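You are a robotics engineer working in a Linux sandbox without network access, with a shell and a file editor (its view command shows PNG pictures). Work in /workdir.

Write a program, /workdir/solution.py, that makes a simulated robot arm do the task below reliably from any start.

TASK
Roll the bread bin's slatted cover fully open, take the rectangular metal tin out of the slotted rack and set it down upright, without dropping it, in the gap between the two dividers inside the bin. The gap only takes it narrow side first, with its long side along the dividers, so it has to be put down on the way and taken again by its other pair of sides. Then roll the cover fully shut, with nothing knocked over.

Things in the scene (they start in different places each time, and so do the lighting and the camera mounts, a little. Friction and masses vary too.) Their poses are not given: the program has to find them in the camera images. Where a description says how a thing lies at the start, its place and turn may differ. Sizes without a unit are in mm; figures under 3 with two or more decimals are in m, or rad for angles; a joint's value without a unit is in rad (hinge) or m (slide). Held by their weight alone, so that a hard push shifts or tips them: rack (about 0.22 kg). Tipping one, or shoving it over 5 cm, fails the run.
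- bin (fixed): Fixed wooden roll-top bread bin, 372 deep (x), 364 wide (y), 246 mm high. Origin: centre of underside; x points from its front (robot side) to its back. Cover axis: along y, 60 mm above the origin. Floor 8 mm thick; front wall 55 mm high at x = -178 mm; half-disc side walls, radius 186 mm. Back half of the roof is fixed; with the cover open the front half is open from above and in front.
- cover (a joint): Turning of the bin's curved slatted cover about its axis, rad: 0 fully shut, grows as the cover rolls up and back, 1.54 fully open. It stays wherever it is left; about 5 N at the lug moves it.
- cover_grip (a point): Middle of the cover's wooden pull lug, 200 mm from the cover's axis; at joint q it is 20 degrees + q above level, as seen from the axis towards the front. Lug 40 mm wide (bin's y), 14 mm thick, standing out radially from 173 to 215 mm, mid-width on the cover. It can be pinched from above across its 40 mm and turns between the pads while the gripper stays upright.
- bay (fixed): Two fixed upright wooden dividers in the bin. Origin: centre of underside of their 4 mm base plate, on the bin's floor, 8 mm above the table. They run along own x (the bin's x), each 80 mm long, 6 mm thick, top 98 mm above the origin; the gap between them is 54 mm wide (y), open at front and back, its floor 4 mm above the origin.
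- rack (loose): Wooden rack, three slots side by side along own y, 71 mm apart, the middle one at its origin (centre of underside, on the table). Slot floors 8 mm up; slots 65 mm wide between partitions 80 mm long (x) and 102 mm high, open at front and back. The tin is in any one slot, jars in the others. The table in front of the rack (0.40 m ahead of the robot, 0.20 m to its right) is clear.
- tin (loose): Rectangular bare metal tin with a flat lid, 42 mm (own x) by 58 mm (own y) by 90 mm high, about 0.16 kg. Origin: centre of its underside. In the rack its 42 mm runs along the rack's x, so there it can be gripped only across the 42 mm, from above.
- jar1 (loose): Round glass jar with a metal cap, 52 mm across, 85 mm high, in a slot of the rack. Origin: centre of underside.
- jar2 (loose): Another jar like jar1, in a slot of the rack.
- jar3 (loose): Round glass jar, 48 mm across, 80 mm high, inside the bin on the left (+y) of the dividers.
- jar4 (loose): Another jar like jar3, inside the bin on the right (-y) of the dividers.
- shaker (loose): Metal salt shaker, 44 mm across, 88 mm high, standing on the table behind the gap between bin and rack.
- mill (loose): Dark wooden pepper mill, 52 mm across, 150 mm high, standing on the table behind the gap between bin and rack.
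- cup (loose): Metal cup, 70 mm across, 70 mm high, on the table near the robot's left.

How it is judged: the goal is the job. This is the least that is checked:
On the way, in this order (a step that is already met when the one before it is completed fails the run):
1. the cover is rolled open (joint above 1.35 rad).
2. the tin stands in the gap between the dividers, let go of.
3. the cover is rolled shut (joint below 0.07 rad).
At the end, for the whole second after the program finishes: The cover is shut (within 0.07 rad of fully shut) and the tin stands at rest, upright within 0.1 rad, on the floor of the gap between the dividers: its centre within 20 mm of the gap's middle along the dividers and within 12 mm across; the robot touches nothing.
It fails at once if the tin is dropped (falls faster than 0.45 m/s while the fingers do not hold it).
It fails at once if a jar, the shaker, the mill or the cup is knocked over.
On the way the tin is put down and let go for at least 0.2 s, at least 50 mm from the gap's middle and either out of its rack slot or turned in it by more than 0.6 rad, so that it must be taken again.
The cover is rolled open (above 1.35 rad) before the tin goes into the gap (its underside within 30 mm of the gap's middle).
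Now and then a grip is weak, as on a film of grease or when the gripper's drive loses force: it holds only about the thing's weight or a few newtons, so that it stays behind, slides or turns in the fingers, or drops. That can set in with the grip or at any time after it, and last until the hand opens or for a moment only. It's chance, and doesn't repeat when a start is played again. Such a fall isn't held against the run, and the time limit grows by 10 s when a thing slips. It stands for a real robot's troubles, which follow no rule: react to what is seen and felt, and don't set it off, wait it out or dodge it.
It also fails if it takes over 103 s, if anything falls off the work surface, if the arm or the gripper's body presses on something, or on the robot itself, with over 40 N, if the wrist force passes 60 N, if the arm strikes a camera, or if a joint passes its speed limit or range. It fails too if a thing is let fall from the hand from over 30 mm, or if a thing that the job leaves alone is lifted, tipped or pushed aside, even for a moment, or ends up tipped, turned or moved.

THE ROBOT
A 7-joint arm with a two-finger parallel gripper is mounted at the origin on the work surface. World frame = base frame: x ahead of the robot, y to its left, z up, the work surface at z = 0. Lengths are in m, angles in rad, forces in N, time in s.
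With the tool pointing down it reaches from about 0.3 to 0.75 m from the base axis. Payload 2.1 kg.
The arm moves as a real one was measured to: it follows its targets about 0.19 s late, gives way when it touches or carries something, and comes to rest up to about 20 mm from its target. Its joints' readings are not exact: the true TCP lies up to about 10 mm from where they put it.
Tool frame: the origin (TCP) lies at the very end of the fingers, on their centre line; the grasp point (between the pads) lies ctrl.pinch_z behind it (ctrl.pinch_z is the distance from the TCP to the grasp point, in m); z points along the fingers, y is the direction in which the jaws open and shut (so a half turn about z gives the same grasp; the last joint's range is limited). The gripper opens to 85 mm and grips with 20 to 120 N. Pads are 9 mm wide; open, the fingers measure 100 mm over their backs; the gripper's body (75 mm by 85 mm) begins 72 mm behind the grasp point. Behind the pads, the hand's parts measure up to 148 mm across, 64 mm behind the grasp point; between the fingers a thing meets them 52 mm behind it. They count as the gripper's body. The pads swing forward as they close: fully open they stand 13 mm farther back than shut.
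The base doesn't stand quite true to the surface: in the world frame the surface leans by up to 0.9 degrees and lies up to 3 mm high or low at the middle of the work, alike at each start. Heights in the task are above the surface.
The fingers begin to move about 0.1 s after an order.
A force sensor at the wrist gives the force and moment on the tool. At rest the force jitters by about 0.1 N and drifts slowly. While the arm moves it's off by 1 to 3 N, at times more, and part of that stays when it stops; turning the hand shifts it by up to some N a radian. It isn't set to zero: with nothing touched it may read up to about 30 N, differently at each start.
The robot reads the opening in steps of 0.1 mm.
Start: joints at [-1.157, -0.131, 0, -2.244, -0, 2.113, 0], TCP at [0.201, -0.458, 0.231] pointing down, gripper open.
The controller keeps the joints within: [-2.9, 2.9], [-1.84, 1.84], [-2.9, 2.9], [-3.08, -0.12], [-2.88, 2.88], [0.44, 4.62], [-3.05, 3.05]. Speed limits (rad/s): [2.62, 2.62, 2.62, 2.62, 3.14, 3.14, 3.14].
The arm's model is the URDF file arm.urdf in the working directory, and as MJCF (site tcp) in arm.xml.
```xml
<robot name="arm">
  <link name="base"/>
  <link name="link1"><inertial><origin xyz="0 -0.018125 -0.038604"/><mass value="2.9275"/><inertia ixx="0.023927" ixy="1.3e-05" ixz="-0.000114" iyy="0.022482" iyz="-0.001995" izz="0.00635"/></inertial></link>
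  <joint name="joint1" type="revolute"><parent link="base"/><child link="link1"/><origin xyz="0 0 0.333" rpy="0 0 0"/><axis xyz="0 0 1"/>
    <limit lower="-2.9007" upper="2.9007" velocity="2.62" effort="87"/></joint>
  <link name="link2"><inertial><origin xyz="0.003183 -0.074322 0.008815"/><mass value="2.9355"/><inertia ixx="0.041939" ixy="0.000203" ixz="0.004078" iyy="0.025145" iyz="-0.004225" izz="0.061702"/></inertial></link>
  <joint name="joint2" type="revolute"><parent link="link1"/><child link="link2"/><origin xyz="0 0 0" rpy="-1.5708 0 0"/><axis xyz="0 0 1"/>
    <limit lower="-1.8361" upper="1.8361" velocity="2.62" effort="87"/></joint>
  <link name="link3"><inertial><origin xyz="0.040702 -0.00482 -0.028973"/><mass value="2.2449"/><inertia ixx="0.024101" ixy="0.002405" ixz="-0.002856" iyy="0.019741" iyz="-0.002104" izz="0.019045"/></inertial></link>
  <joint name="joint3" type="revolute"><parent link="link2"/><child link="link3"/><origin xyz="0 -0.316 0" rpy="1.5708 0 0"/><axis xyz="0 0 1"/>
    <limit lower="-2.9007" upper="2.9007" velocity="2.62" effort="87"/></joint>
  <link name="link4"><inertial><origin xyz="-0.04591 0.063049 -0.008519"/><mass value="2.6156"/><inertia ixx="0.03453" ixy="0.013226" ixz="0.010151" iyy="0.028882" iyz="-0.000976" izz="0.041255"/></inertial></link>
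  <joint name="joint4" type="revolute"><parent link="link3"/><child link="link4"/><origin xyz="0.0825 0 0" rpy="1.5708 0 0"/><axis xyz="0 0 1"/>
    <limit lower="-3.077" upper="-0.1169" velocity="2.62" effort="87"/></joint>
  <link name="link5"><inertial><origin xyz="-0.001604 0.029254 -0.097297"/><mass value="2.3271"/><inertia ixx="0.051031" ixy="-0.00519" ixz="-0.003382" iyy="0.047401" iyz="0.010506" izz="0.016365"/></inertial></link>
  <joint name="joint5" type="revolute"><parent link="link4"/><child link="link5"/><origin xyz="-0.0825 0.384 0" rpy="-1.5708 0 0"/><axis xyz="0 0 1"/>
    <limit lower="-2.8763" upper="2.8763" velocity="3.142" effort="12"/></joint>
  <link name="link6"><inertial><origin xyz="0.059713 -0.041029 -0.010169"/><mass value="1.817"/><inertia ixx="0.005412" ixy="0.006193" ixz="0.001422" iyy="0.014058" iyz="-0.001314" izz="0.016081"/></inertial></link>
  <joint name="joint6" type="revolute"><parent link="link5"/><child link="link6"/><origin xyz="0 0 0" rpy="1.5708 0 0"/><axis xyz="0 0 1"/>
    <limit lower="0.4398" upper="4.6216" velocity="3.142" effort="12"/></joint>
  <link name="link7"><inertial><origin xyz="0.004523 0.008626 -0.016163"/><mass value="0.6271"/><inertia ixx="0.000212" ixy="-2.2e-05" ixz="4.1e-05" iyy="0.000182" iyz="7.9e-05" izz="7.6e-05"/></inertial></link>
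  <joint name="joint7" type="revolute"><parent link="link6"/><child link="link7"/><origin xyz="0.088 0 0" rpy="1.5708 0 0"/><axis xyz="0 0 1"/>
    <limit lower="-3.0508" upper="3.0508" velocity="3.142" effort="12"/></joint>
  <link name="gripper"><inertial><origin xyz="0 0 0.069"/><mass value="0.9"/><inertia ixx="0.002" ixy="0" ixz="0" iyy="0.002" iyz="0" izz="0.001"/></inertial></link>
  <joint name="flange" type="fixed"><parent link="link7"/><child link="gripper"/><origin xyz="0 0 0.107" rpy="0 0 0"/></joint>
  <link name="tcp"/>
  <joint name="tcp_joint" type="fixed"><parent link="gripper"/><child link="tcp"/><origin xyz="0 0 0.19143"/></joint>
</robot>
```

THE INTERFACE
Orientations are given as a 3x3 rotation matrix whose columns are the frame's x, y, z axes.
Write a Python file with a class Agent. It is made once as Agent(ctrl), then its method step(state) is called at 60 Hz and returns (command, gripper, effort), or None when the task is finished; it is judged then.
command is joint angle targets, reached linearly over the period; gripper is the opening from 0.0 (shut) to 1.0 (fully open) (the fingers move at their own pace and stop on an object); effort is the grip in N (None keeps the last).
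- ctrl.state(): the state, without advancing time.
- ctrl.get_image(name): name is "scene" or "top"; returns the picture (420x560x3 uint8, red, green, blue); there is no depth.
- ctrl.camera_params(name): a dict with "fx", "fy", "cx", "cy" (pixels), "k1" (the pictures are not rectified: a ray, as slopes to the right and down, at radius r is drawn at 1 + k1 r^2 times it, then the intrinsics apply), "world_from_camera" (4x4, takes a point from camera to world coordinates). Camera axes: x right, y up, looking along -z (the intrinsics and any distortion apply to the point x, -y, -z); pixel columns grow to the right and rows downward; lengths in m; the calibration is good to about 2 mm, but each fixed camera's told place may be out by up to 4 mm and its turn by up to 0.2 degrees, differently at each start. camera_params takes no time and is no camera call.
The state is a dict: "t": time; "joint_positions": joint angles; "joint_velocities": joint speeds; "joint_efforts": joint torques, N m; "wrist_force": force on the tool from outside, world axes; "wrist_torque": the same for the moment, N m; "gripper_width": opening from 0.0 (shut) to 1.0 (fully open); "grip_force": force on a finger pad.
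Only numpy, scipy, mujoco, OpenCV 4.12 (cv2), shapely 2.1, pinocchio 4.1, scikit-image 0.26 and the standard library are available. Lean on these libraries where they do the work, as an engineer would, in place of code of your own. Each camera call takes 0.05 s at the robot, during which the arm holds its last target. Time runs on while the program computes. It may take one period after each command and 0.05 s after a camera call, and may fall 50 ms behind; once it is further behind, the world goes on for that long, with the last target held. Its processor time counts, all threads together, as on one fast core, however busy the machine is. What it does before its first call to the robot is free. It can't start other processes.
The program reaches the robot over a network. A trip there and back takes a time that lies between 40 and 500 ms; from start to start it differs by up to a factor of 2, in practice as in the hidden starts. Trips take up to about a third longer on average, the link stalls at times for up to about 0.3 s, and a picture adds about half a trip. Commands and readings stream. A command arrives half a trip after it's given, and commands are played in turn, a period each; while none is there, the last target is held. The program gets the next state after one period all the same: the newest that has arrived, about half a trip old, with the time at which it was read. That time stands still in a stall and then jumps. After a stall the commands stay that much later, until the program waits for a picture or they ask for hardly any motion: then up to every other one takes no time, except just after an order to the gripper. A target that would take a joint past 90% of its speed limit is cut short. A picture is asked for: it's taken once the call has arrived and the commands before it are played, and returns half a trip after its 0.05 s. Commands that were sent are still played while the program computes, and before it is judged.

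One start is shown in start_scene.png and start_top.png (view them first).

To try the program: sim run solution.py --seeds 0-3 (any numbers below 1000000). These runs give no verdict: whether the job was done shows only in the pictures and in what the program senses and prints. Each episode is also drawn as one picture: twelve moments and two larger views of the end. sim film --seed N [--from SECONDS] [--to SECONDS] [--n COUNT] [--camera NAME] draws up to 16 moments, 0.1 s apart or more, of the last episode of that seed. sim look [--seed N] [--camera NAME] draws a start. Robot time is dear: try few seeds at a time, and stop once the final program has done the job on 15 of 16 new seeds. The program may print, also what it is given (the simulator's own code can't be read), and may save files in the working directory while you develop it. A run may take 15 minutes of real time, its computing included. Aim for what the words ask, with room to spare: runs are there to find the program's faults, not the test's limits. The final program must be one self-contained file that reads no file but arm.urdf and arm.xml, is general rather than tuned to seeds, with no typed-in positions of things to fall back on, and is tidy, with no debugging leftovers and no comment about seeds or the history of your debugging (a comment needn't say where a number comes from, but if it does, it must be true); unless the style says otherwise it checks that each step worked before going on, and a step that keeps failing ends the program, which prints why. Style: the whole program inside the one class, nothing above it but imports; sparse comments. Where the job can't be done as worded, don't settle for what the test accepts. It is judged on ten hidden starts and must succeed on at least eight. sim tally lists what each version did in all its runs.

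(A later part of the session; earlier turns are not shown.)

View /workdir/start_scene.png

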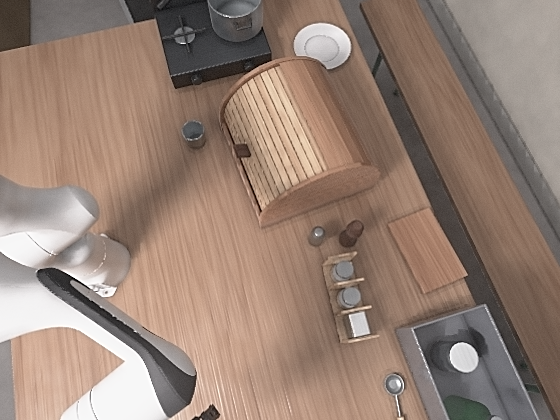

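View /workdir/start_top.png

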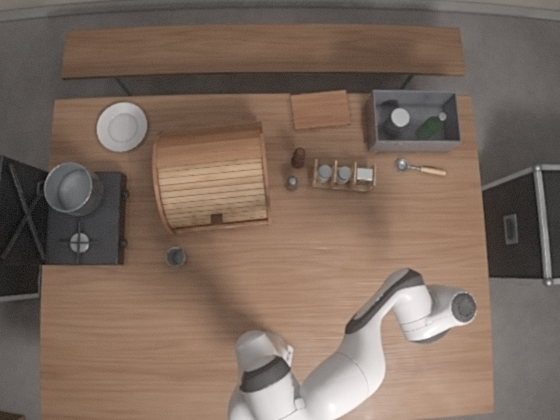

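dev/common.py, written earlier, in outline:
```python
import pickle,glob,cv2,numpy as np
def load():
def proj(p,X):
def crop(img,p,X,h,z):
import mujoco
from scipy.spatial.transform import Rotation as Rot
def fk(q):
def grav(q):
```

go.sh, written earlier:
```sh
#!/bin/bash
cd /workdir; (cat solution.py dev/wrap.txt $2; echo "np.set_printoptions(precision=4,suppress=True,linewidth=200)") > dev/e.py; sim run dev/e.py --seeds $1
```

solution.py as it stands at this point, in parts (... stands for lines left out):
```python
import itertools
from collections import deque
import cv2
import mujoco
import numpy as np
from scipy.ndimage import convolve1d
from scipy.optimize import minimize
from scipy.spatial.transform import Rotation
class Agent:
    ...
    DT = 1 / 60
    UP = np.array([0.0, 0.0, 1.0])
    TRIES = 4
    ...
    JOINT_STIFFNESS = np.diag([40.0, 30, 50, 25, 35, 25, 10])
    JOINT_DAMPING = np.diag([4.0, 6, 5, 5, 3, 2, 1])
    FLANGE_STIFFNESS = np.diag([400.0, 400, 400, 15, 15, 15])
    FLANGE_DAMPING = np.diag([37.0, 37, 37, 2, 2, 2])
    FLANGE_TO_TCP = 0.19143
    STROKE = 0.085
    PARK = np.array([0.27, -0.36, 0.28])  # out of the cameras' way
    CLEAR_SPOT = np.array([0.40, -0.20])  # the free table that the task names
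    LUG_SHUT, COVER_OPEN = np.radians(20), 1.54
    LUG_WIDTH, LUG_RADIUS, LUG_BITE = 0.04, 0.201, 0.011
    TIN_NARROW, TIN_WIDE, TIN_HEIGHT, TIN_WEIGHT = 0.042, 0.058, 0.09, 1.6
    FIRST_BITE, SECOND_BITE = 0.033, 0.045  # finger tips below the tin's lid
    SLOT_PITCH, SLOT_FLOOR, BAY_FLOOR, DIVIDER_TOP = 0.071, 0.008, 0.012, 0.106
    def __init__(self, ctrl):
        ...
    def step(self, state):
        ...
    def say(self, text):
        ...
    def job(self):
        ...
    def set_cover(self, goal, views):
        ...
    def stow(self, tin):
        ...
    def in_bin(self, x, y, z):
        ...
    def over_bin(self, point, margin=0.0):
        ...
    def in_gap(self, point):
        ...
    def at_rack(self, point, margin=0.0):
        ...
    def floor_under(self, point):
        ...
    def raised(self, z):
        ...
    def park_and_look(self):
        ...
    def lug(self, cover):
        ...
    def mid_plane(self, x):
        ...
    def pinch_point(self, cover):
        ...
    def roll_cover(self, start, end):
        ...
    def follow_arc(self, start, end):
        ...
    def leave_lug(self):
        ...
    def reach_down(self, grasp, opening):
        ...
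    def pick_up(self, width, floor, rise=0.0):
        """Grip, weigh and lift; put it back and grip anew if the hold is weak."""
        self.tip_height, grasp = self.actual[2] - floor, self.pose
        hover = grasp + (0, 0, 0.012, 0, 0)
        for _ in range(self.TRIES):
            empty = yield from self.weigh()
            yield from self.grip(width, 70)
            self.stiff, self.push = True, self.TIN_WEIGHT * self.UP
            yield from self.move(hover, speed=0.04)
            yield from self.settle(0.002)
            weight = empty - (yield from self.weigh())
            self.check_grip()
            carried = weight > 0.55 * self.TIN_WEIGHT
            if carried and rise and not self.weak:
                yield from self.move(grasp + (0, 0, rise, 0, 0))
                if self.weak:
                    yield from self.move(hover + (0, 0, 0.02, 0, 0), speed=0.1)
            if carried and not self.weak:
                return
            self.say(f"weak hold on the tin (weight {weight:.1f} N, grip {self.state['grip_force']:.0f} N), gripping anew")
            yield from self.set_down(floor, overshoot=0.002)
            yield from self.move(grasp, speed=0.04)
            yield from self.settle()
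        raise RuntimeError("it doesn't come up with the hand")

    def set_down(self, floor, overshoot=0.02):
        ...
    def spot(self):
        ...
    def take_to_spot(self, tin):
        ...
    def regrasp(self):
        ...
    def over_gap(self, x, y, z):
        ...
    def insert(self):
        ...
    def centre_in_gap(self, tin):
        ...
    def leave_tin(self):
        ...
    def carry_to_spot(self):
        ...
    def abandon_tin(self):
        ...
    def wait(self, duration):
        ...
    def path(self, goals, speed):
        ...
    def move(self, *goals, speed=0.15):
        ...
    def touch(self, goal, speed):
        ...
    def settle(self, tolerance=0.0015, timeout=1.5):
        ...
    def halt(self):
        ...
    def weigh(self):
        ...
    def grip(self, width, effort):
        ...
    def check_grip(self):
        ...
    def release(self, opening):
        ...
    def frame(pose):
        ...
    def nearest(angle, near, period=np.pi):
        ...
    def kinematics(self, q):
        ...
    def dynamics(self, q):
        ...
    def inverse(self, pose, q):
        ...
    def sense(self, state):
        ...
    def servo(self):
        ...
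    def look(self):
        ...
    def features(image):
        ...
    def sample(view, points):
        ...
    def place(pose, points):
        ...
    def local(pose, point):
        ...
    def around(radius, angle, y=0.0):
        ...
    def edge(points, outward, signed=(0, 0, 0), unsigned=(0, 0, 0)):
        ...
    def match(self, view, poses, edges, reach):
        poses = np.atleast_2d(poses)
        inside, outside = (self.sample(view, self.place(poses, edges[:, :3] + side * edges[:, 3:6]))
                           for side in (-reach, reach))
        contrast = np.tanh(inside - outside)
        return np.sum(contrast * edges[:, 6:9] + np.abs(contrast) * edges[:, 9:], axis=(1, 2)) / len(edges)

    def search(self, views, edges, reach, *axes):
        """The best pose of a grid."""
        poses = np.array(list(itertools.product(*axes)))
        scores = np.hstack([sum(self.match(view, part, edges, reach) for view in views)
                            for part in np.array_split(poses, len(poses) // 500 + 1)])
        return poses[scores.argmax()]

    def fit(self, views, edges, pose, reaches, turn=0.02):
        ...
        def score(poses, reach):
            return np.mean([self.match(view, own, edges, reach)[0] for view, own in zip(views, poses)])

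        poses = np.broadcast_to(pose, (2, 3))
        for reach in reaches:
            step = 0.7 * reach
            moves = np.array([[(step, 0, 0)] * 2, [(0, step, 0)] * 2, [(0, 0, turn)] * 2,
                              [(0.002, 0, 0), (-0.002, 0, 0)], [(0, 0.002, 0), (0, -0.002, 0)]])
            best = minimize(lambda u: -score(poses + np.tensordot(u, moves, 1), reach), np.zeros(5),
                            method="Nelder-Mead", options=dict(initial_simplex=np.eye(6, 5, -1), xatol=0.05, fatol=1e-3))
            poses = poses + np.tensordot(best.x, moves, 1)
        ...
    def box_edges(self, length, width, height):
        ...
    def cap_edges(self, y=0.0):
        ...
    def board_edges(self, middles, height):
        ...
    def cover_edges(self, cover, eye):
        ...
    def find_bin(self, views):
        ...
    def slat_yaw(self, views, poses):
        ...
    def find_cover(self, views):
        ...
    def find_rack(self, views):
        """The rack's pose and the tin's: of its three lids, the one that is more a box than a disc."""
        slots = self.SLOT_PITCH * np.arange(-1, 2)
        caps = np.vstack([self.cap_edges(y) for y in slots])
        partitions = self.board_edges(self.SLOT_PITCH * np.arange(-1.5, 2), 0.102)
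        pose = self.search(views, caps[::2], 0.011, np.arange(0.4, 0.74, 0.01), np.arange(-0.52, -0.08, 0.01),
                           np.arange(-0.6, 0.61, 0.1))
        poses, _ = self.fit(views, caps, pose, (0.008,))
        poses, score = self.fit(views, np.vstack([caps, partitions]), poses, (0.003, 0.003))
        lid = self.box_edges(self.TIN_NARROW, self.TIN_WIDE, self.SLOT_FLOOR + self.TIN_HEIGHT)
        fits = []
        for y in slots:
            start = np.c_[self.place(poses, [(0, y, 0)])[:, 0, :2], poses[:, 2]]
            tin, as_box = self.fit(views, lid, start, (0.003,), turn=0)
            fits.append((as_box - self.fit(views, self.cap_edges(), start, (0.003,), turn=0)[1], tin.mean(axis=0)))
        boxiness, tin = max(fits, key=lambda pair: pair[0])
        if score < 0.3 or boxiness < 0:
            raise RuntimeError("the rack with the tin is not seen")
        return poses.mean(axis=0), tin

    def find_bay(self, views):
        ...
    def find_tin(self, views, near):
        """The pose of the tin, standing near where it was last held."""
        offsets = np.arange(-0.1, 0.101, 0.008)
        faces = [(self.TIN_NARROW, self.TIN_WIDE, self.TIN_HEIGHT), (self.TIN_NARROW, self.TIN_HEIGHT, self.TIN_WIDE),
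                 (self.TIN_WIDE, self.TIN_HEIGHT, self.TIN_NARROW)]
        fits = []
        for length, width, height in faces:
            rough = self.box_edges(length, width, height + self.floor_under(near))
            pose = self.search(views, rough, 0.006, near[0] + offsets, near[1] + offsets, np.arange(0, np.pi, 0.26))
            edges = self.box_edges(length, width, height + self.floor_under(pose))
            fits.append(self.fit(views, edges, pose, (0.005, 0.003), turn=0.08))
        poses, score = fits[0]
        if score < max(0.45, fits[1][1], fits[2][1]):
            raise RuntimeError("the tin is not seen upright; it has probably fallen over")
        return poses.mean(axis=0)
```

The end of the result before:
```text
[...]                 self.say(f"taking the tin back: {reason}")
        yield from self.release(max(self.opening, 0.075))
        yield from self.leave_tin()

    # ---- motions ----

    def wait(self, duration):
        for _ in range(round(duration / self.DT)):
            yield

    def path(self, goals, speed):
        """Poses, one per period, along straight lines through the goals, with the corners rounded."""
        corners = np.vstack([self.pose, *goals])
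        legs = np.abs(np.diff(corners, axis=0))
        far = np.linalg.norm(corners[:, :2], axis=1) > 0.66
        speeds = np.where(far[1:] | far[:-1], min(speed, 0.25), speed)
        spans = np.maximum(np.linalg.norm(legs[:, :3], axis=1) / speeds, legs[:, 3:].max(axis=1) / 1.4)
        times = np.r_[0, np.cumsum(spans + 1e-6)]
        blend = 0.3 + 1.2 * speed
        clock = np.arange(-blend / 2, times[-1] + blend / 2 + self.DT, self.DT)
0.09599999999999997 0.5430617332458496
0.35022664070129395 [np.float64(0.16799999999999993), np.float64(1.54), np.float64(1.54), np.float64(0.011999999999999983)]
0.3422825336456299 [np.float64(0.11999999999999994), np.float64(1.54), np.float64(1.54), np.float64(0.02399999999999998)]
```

```bash
cd /workdir; python3 - <<'E'
s=open('solution.py').read()
s=s.replace('''f"weak hold on the tin (weight {weight:.1f} N, grip {self.state['grip_force']:.0f} N), gripping anew"''','''f"weak hold on the tin (it weighs {weight:.1f} N in the hand), gripping anew"''')
s=s.replace('''method="Nelder-Mead", options=dict(initial_simplex=np.eye(6, 5, -1), xatol=0.05, fatol=1e-3))''','''method="Nelder-Mead",
                            options=dict(initial_simplex=np.eye(6, 5, -1), xatol=0.05, fatol=1e-3))''')
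open('solution.py','w').write(s)
E
grep -n "DBG\|seed" solution.py; sim run solution.py --seeds 1000-1007 | grep -v 'printed:'
```

```text
seed 1000: ran (68.78 s, 0.91 s of it while the program computed)
  peaks (forces smoothed over 0.04 s; joint_speed as a share of its limit): {'wrist_N': 14.15, 'joint_speed': 0.65}
     16.5 s  cover seen at 1.54 rad, end stop felt
     50.4 s  tin seen upright, -3 mm along and 0 mm across the gap
     67.0 s  cover seen at 0.00 rad, end stop felt
     67.0 s  done
seed 1001: ran (66.28 s, 0.89 s of it while the program computed)
  peaks (forces smoothed over 0.04 s; joint_speed as a share of its limit): {'wrist_N': 13.65, 'joint_speed': 0.67}
     16.7 s  cover seen at 1.54 rad, end stop felt
     48.9 s  tin seen upright, -4 mm along and -0 mm across the gap
     64.5 s  cover seen at 0.01 rad, end stop felt
     64.5 s  done
seed 1002: ran (68.31 s, 0.91 s of it while the program computed)
  peaks (forces smoothed over 0.04 s; joint_speed as a share of its limit): {'wrist_N': 14.53, 'joint_speed': 0.7}
     16.8 s  cover seen at 1.54 rad, end stop felt
     50.1 s  tin seen upright, -4 mm along and 1 mm across the gap
     66.5 s  cover seen at 0.01 rad, end stop felt
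     66.5 s  done
seed 1003: ran (67.98 s, 0.89 s of it while the program computed)
  peaks (forces smoothed over 0.04 s; joint_speed as a share of its limit): {'wrist_N': 15.69, 'joint_speed': 0.68}
     15.6 s  cover seen at 1.54 rad, end stop felt
     49.3 s  tin seen upright, -3 mm along and 1 mm across the gap
     66.0 s  cover seen at 0.01 rad, end stop felt
     66.0 s  done
seed 1004: ran (55.87 s, 0.9 s of it while the program computed)
  peaks (forces smoothed over 0.04 s; joint_speed as a share of its limit): {'wrist_N': 13.01, 'joint_speed': 0.47}
     16.4 s  cover seen at 1.54 rad, end stop felt
     22.0 s  the grip sags to 37 N, squeezing harder
     22.9 s  weak hold on the tin (it weighs 1.9 N in the hand), gripping anew
     27.6 s  the grip sags to 27 N, squeezing harder
     53.8 s  tin seen upright, -15 mm along and -92 mm across the gap
     53.8 s  giving up: the tin stands in the bin outside the gap, too near the jars to take
seed 1005: ran (68.28 s, 0.91 s of it while the program computed)
  peaks (forces smoothed over 0.04 s; joint_speed as a share of its limit): {'wrist_N': 13.97, 'joint_speed': 0.64}
     16.8 s  cover seen at 1.54 rad, end stop felt
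     50.0 s  tin seen upright, -5 mm along and -0 mm across the gap
     66.3 s  cover seen at 0.01 rad, end stop felt
     66.3 s  done
seed 1006: ran (69.85 s, 0.92 s of it while the program computed)
  peaks (forces smoothed over 0.04 s; joint_speed as a share of its limit): {'wrist_N': 14.52, 'joint_speed': 0.69}
     17.2 s  cover seen at 1.54 rad, end stop felt
     51.7 s  tin seen upright, -6 mm along and 1 mm across the gap
     68.2 s  cover seen at 0.01 rad, end stop felt
     68.2 s  done
seed 1007: ran (70.87 s, 0.91 s of it while the program computed)
  peaks (forces smoothed over 0.04 s; joint_speed as a share of its limit): {'wrist_N': 14.96, 'joint_speed': 0.68}
     17.0 s  cover seen at 1.54 rad, end stop felt
     51.9 s  tin seen upright, -6 mm along and 3 mm across the gap
     68.9 s  cover seen at 0.00 rad, end stop felt
     68.9 s  done
seed 1000 drawn, picture: /workdir/pics/film_56_1000.png
seed 1001 drawn, picture: /workdir/pics/film_56_1001.png
seed 1002 drawn, picture: /workdir/pics/film_56_1002.png
seed 1003 drawn, picture: /workdir/pics/film_56_1003.png
seed 1004 drawn, picture: /workdir/pics/film_56_1004.png
seed 1005 drawn, picture: /workdir/pics/film_56_1005.png
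seed 1006 drawn, picture: /workdir/pics/film_56_1006.png
seed 1007 drawn, picture: /workdir/pics/film_56_1007.png
8 run
```

```bash
cd /workdir; sim film --seed 1004 --from 26 --to 53 --n 16
```

View /workdir/pics/film_56_1004.png

```text
picture: /workdir/pics/part_0_1004.png
```

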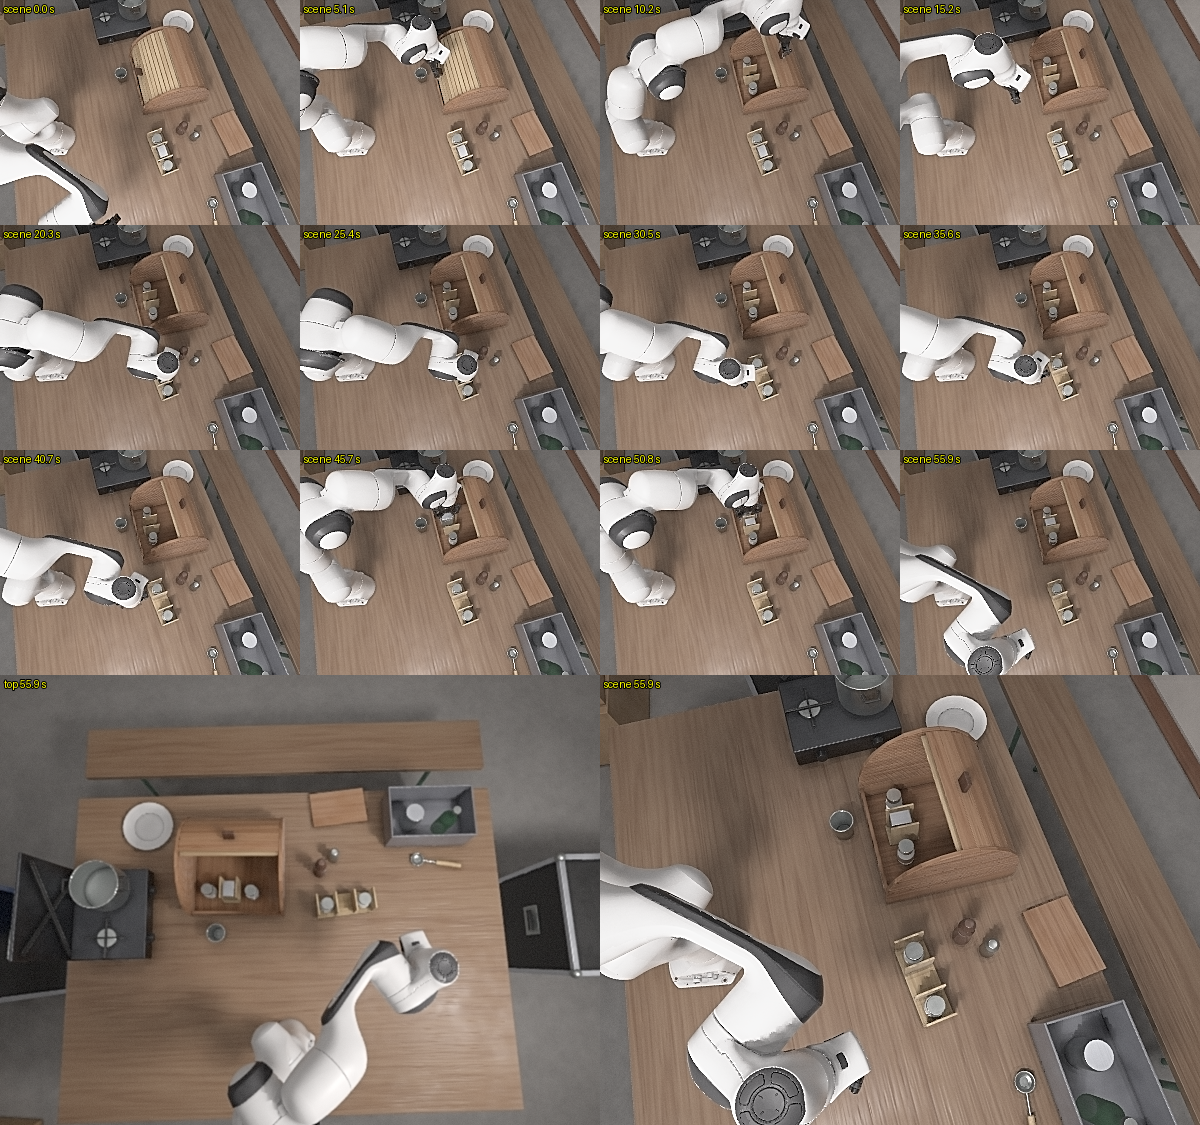

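```bash
cd /workdir; python3 - <<'E'
s=open('solution.py').read()
def rep(a,b):
    global s
    assert s.count(a)==1,(a,s.count(a)); s=s.replace(a,b)
rep('''    def search(self, views, edges, reach, *axes):
        """The best pose of a grid."""''','''    def peaks(self, views, edges, reach, *axes):
        """The best pose of a grid, then the next best ones that are at other places."""''')
rep('''        return poses[scores.argmax()]
''','''        while np.isfinite(scores.max()):
            best = poses[scores.argmax()]
            yield best
            scores[np.linalg.norm(poses[:, :2] - best[:2], axis=1) < 0.03] = -np.inf

    def search(self, views, edges, reach, *axes):
        return next(self.peaks(views, edges, reach, *axes))
''')
i=s.index("        offsets = np.arange(-0.1, 0.101");j=s.index("        return poses.mean(axis=0)\n",i)
s=s[:i]+'''        offsets = 0.006 * np.arange(-17, 18)

        def best_fit(length, width, height, count):
            rough = self.box_edges(length, width, height + self.floor_under(near))[::2]
            peaks = self.peaks(views, rough, 0.005, near[0] + offsets, near[1] + offsets, np.arange(0, np.pi, 0.26))
            fits = [self.fit(views, self.box_edges(length, width, height + self.floor_under(pose)), pose,
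                             (0.004, 0.003), turn=0.08) for pose in itertools.islice(peaks, count)]
            return max(fits, key=lambda pair: pair[1])

        poses, upright = best_fit(self.TIN_NARROW, self.TIN_WIDE, self.TIN_HEIGHT, 5)
        lying = max(best_fit(self.TIN_NARROW, self.TIN_HEIGHT, self.TIN_WIDE, 2)[1],
                    best_fit(self.TIN_WIDE, self.TIN_HEIGHT, self.TIN_NARROW, 2)[1])
        if upright < max(0.55, lying):
            raise RuntimeError("the tin is not seen upright; it has probably fallen over")
'''+s[j:]
open('solution.py','w').write(s)
E
dev/go.sh 1004 | grep -v printed
cat > dev/t9.py <<'E'
import sys,os,time;os.chdir('/workdir');sys.path.insert(0,'/workdir')
from common import *
from solution import Agent
np.set_printoptions(precision=2,suppress=True,linewidth=200)
A=Agent(None);fit=A.fit;S=[]
def f2(*a,**k):
    r=fit(*a,**k);S.append(r[1]);return r
A.fit=f2
for f in sorted(glob.glob('dev/log/r1[45]*')):
    log,I,V=pickle.load(open(f,'rb'))
    for k in range(0,len(I),2):
        i=I[k][0]
        if i<1 or 'stow' not in log[i-1]['where']: continue
        for key in('bin','bins','rack','bay'): setattr(A,key,V[key])
        near=[l for l in log[:i] if l['st']['grip_force']>5 and l['st']['gripper_width']>.3][-1]['actual'][:2]
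        S.clear();t=time.time()
        try: r=(A.local(A.bin,A.find_tin([(p,A.features(im)) for _,n,im,p in I[k:k+2]],near))-A.bay)*1e3
        except RuntimeError as e: r='LYING'
        print(f[-15:],r,np.array(S[:5]),np.array(S[5:]),round(time.time()-t,2))
E
python3 dev/t9.py
```

```text
seed 1004: ran (69.5 s, 1.52 s of it while the program computed)
  peaks (forces smoothed over 0.04 s; joint_speed as a share of its limit): {'wrist_N': 16.28, 'joint_speed': 0.65}
     16.4 s  cover seen at 1.54 rad, end stop felt
     50.5 s  tin seen upright, -5 mm along and 0 mm across the gap
     67.3 s  cover seen at 0.01 rad, end stop felt
     67.3 s  done
    log /workdir/dev/log/r15738470597.pkl
seed 1004 drawn, picture: /workdir/pics/film_57_1004.png
1 run
14488726422.pkl [-2.92  2.17] [1.1  0.78 0.74 0.71 0.33] [0.56 0.55 0.61 0.39] 0.58
14499202469.pkl [-5.1   1.43] [1.08 0.83 0.8  0.39 0.51] [0.55 0.55 0.51 0.56] 0.58
14510043429.pkl [-7.46  1.32] [1.08 0.78 0.66 0.27 0.6 ] [0.45 0.49 0.53 0.41] 0.55
14529261581.pkl [-5.63  1.8 ] [0.94 0.64 0.57 0.33 0.26] [0.47 0.5  0.47 0.4 ] 0.57
14561954704.pkl [-0.45  1.96] [1.01 0.75 0.8  0.48 0.37] [0.65 0.53 0.69 0.45] 0.58
14577158796.pkl [-6.16  2.18] [1.07 0.8  0.59 0.68 1.07] [0.5  0.5  0.63 0.47] 0.64
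14599233593.pkl [-3.52  2.2 ] [1.07 0.72 0.56 0.28 0.52] [0.74 0.54 0.63 0.51] 0.57
14802614355.pkl [-1.76  1.68] [1.07 0.87 0.83 0.37 0.78] [0.58 0.57 0.57 0.64] 0.55
14805109547.pkl [-7.64  0.08] [1.05 0.78 0.67 0.6  0.33] [0.48 0.47 0.49 0.4 ] 0.57
14805109901.pkl [-6.31  1.9 ] [1.08 0.71 0.59 1.08 1.08] [0.51 0.51 0.61 0.58] 0.59
14806185170.pkl [-5.95  1.3 ] [0.93 0.72 0.58 0.76 0.25] [0.45 0.49 0.44 0.4 ] 0.56
14913046479.pkl [-247.13 -263.41] [0.78 0.27 0.77 0.19 0.14] [0.5  0.5  0.44 0.36] 0.57
15032055060.pkl [-19.57   2.15] [1.13 0.79 0.75 0.69 0.36] [0.61 0.55 0.68 0.44] 0.55
15032055060.pkl [-3.05  2.32] [1.11 0.78 0.75 0.72 0.31] [0.57 0.56 0.62 0.36] 0.55
15128320283.pkl [-204.75 -361.22] [1.01 0.55 1.01 1.01 0.31] [0.59 0.58 0.53 0.47] 0.6
15128320283.pkl [-0.96  0.9 ] [0.98 0.74 0.8  0.32 0.28] [0.62 0.53 0.67 0.44] 0.54
15158817438.pkl LYING [0.65 0.82 0.77 0.33 0.28] [1.02 0.53 0.63 0.4 ] 0.54
15224005811.pkl [-3.6   1.59] [1.09 0.72 0.59 0.28 0.65] [0.75 0.54 0.61 0.5 ] 0.54
15298619331.pkl [-2.42 -0.03] [1.08 0.81 0.85 0.49 0.33] [0.52 0.64 0.62 0.63] 0.54
15299576763.pkl [-4.49 -0.56] [1.   0.86 0.81 0.4  0.41] [0.57 0.56 0.49 0.52] 0.58
15301820771.pkl [-8.84  1.04] [0.89 0.75 0.68 0.49 0.25] [0.5  0.49 0.46 0.45] 0.53
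15303153263.pkl [-4.14  1.29] [1.08 0.65 0.64 0.33 0.26] [0.61 0.57 0.62 0.49] 0.55
15363537648.pkl [-5.03 -0.32] [1.01 0.72 0.6  0.35 0.35] [0.52 0.6  0.55 0.47] 0.55
15366844112.pkl [-3.1   0.29] [0.94 0.67 0.66 0.27 0.62] [0.53 0.45 0.42 0.44] 0.55
15368217669.pkl [-2.89  1.2 ] [1.06 0.7  0.62 0.33 0.27] [0.58 0.52 0.56 0.58] 0.53
15370120302.pkl [-6.41  1.19] [1.07 0.76 0.8  0.44 0.3 ] [0.55 0.6  0.6  0.55] 0.58
15738470597.pkl [-4.43  6.91] [0.87 0.91 0.78 0.81 0.62] [0.47 0.47 0.49 0.44] 0.57
```

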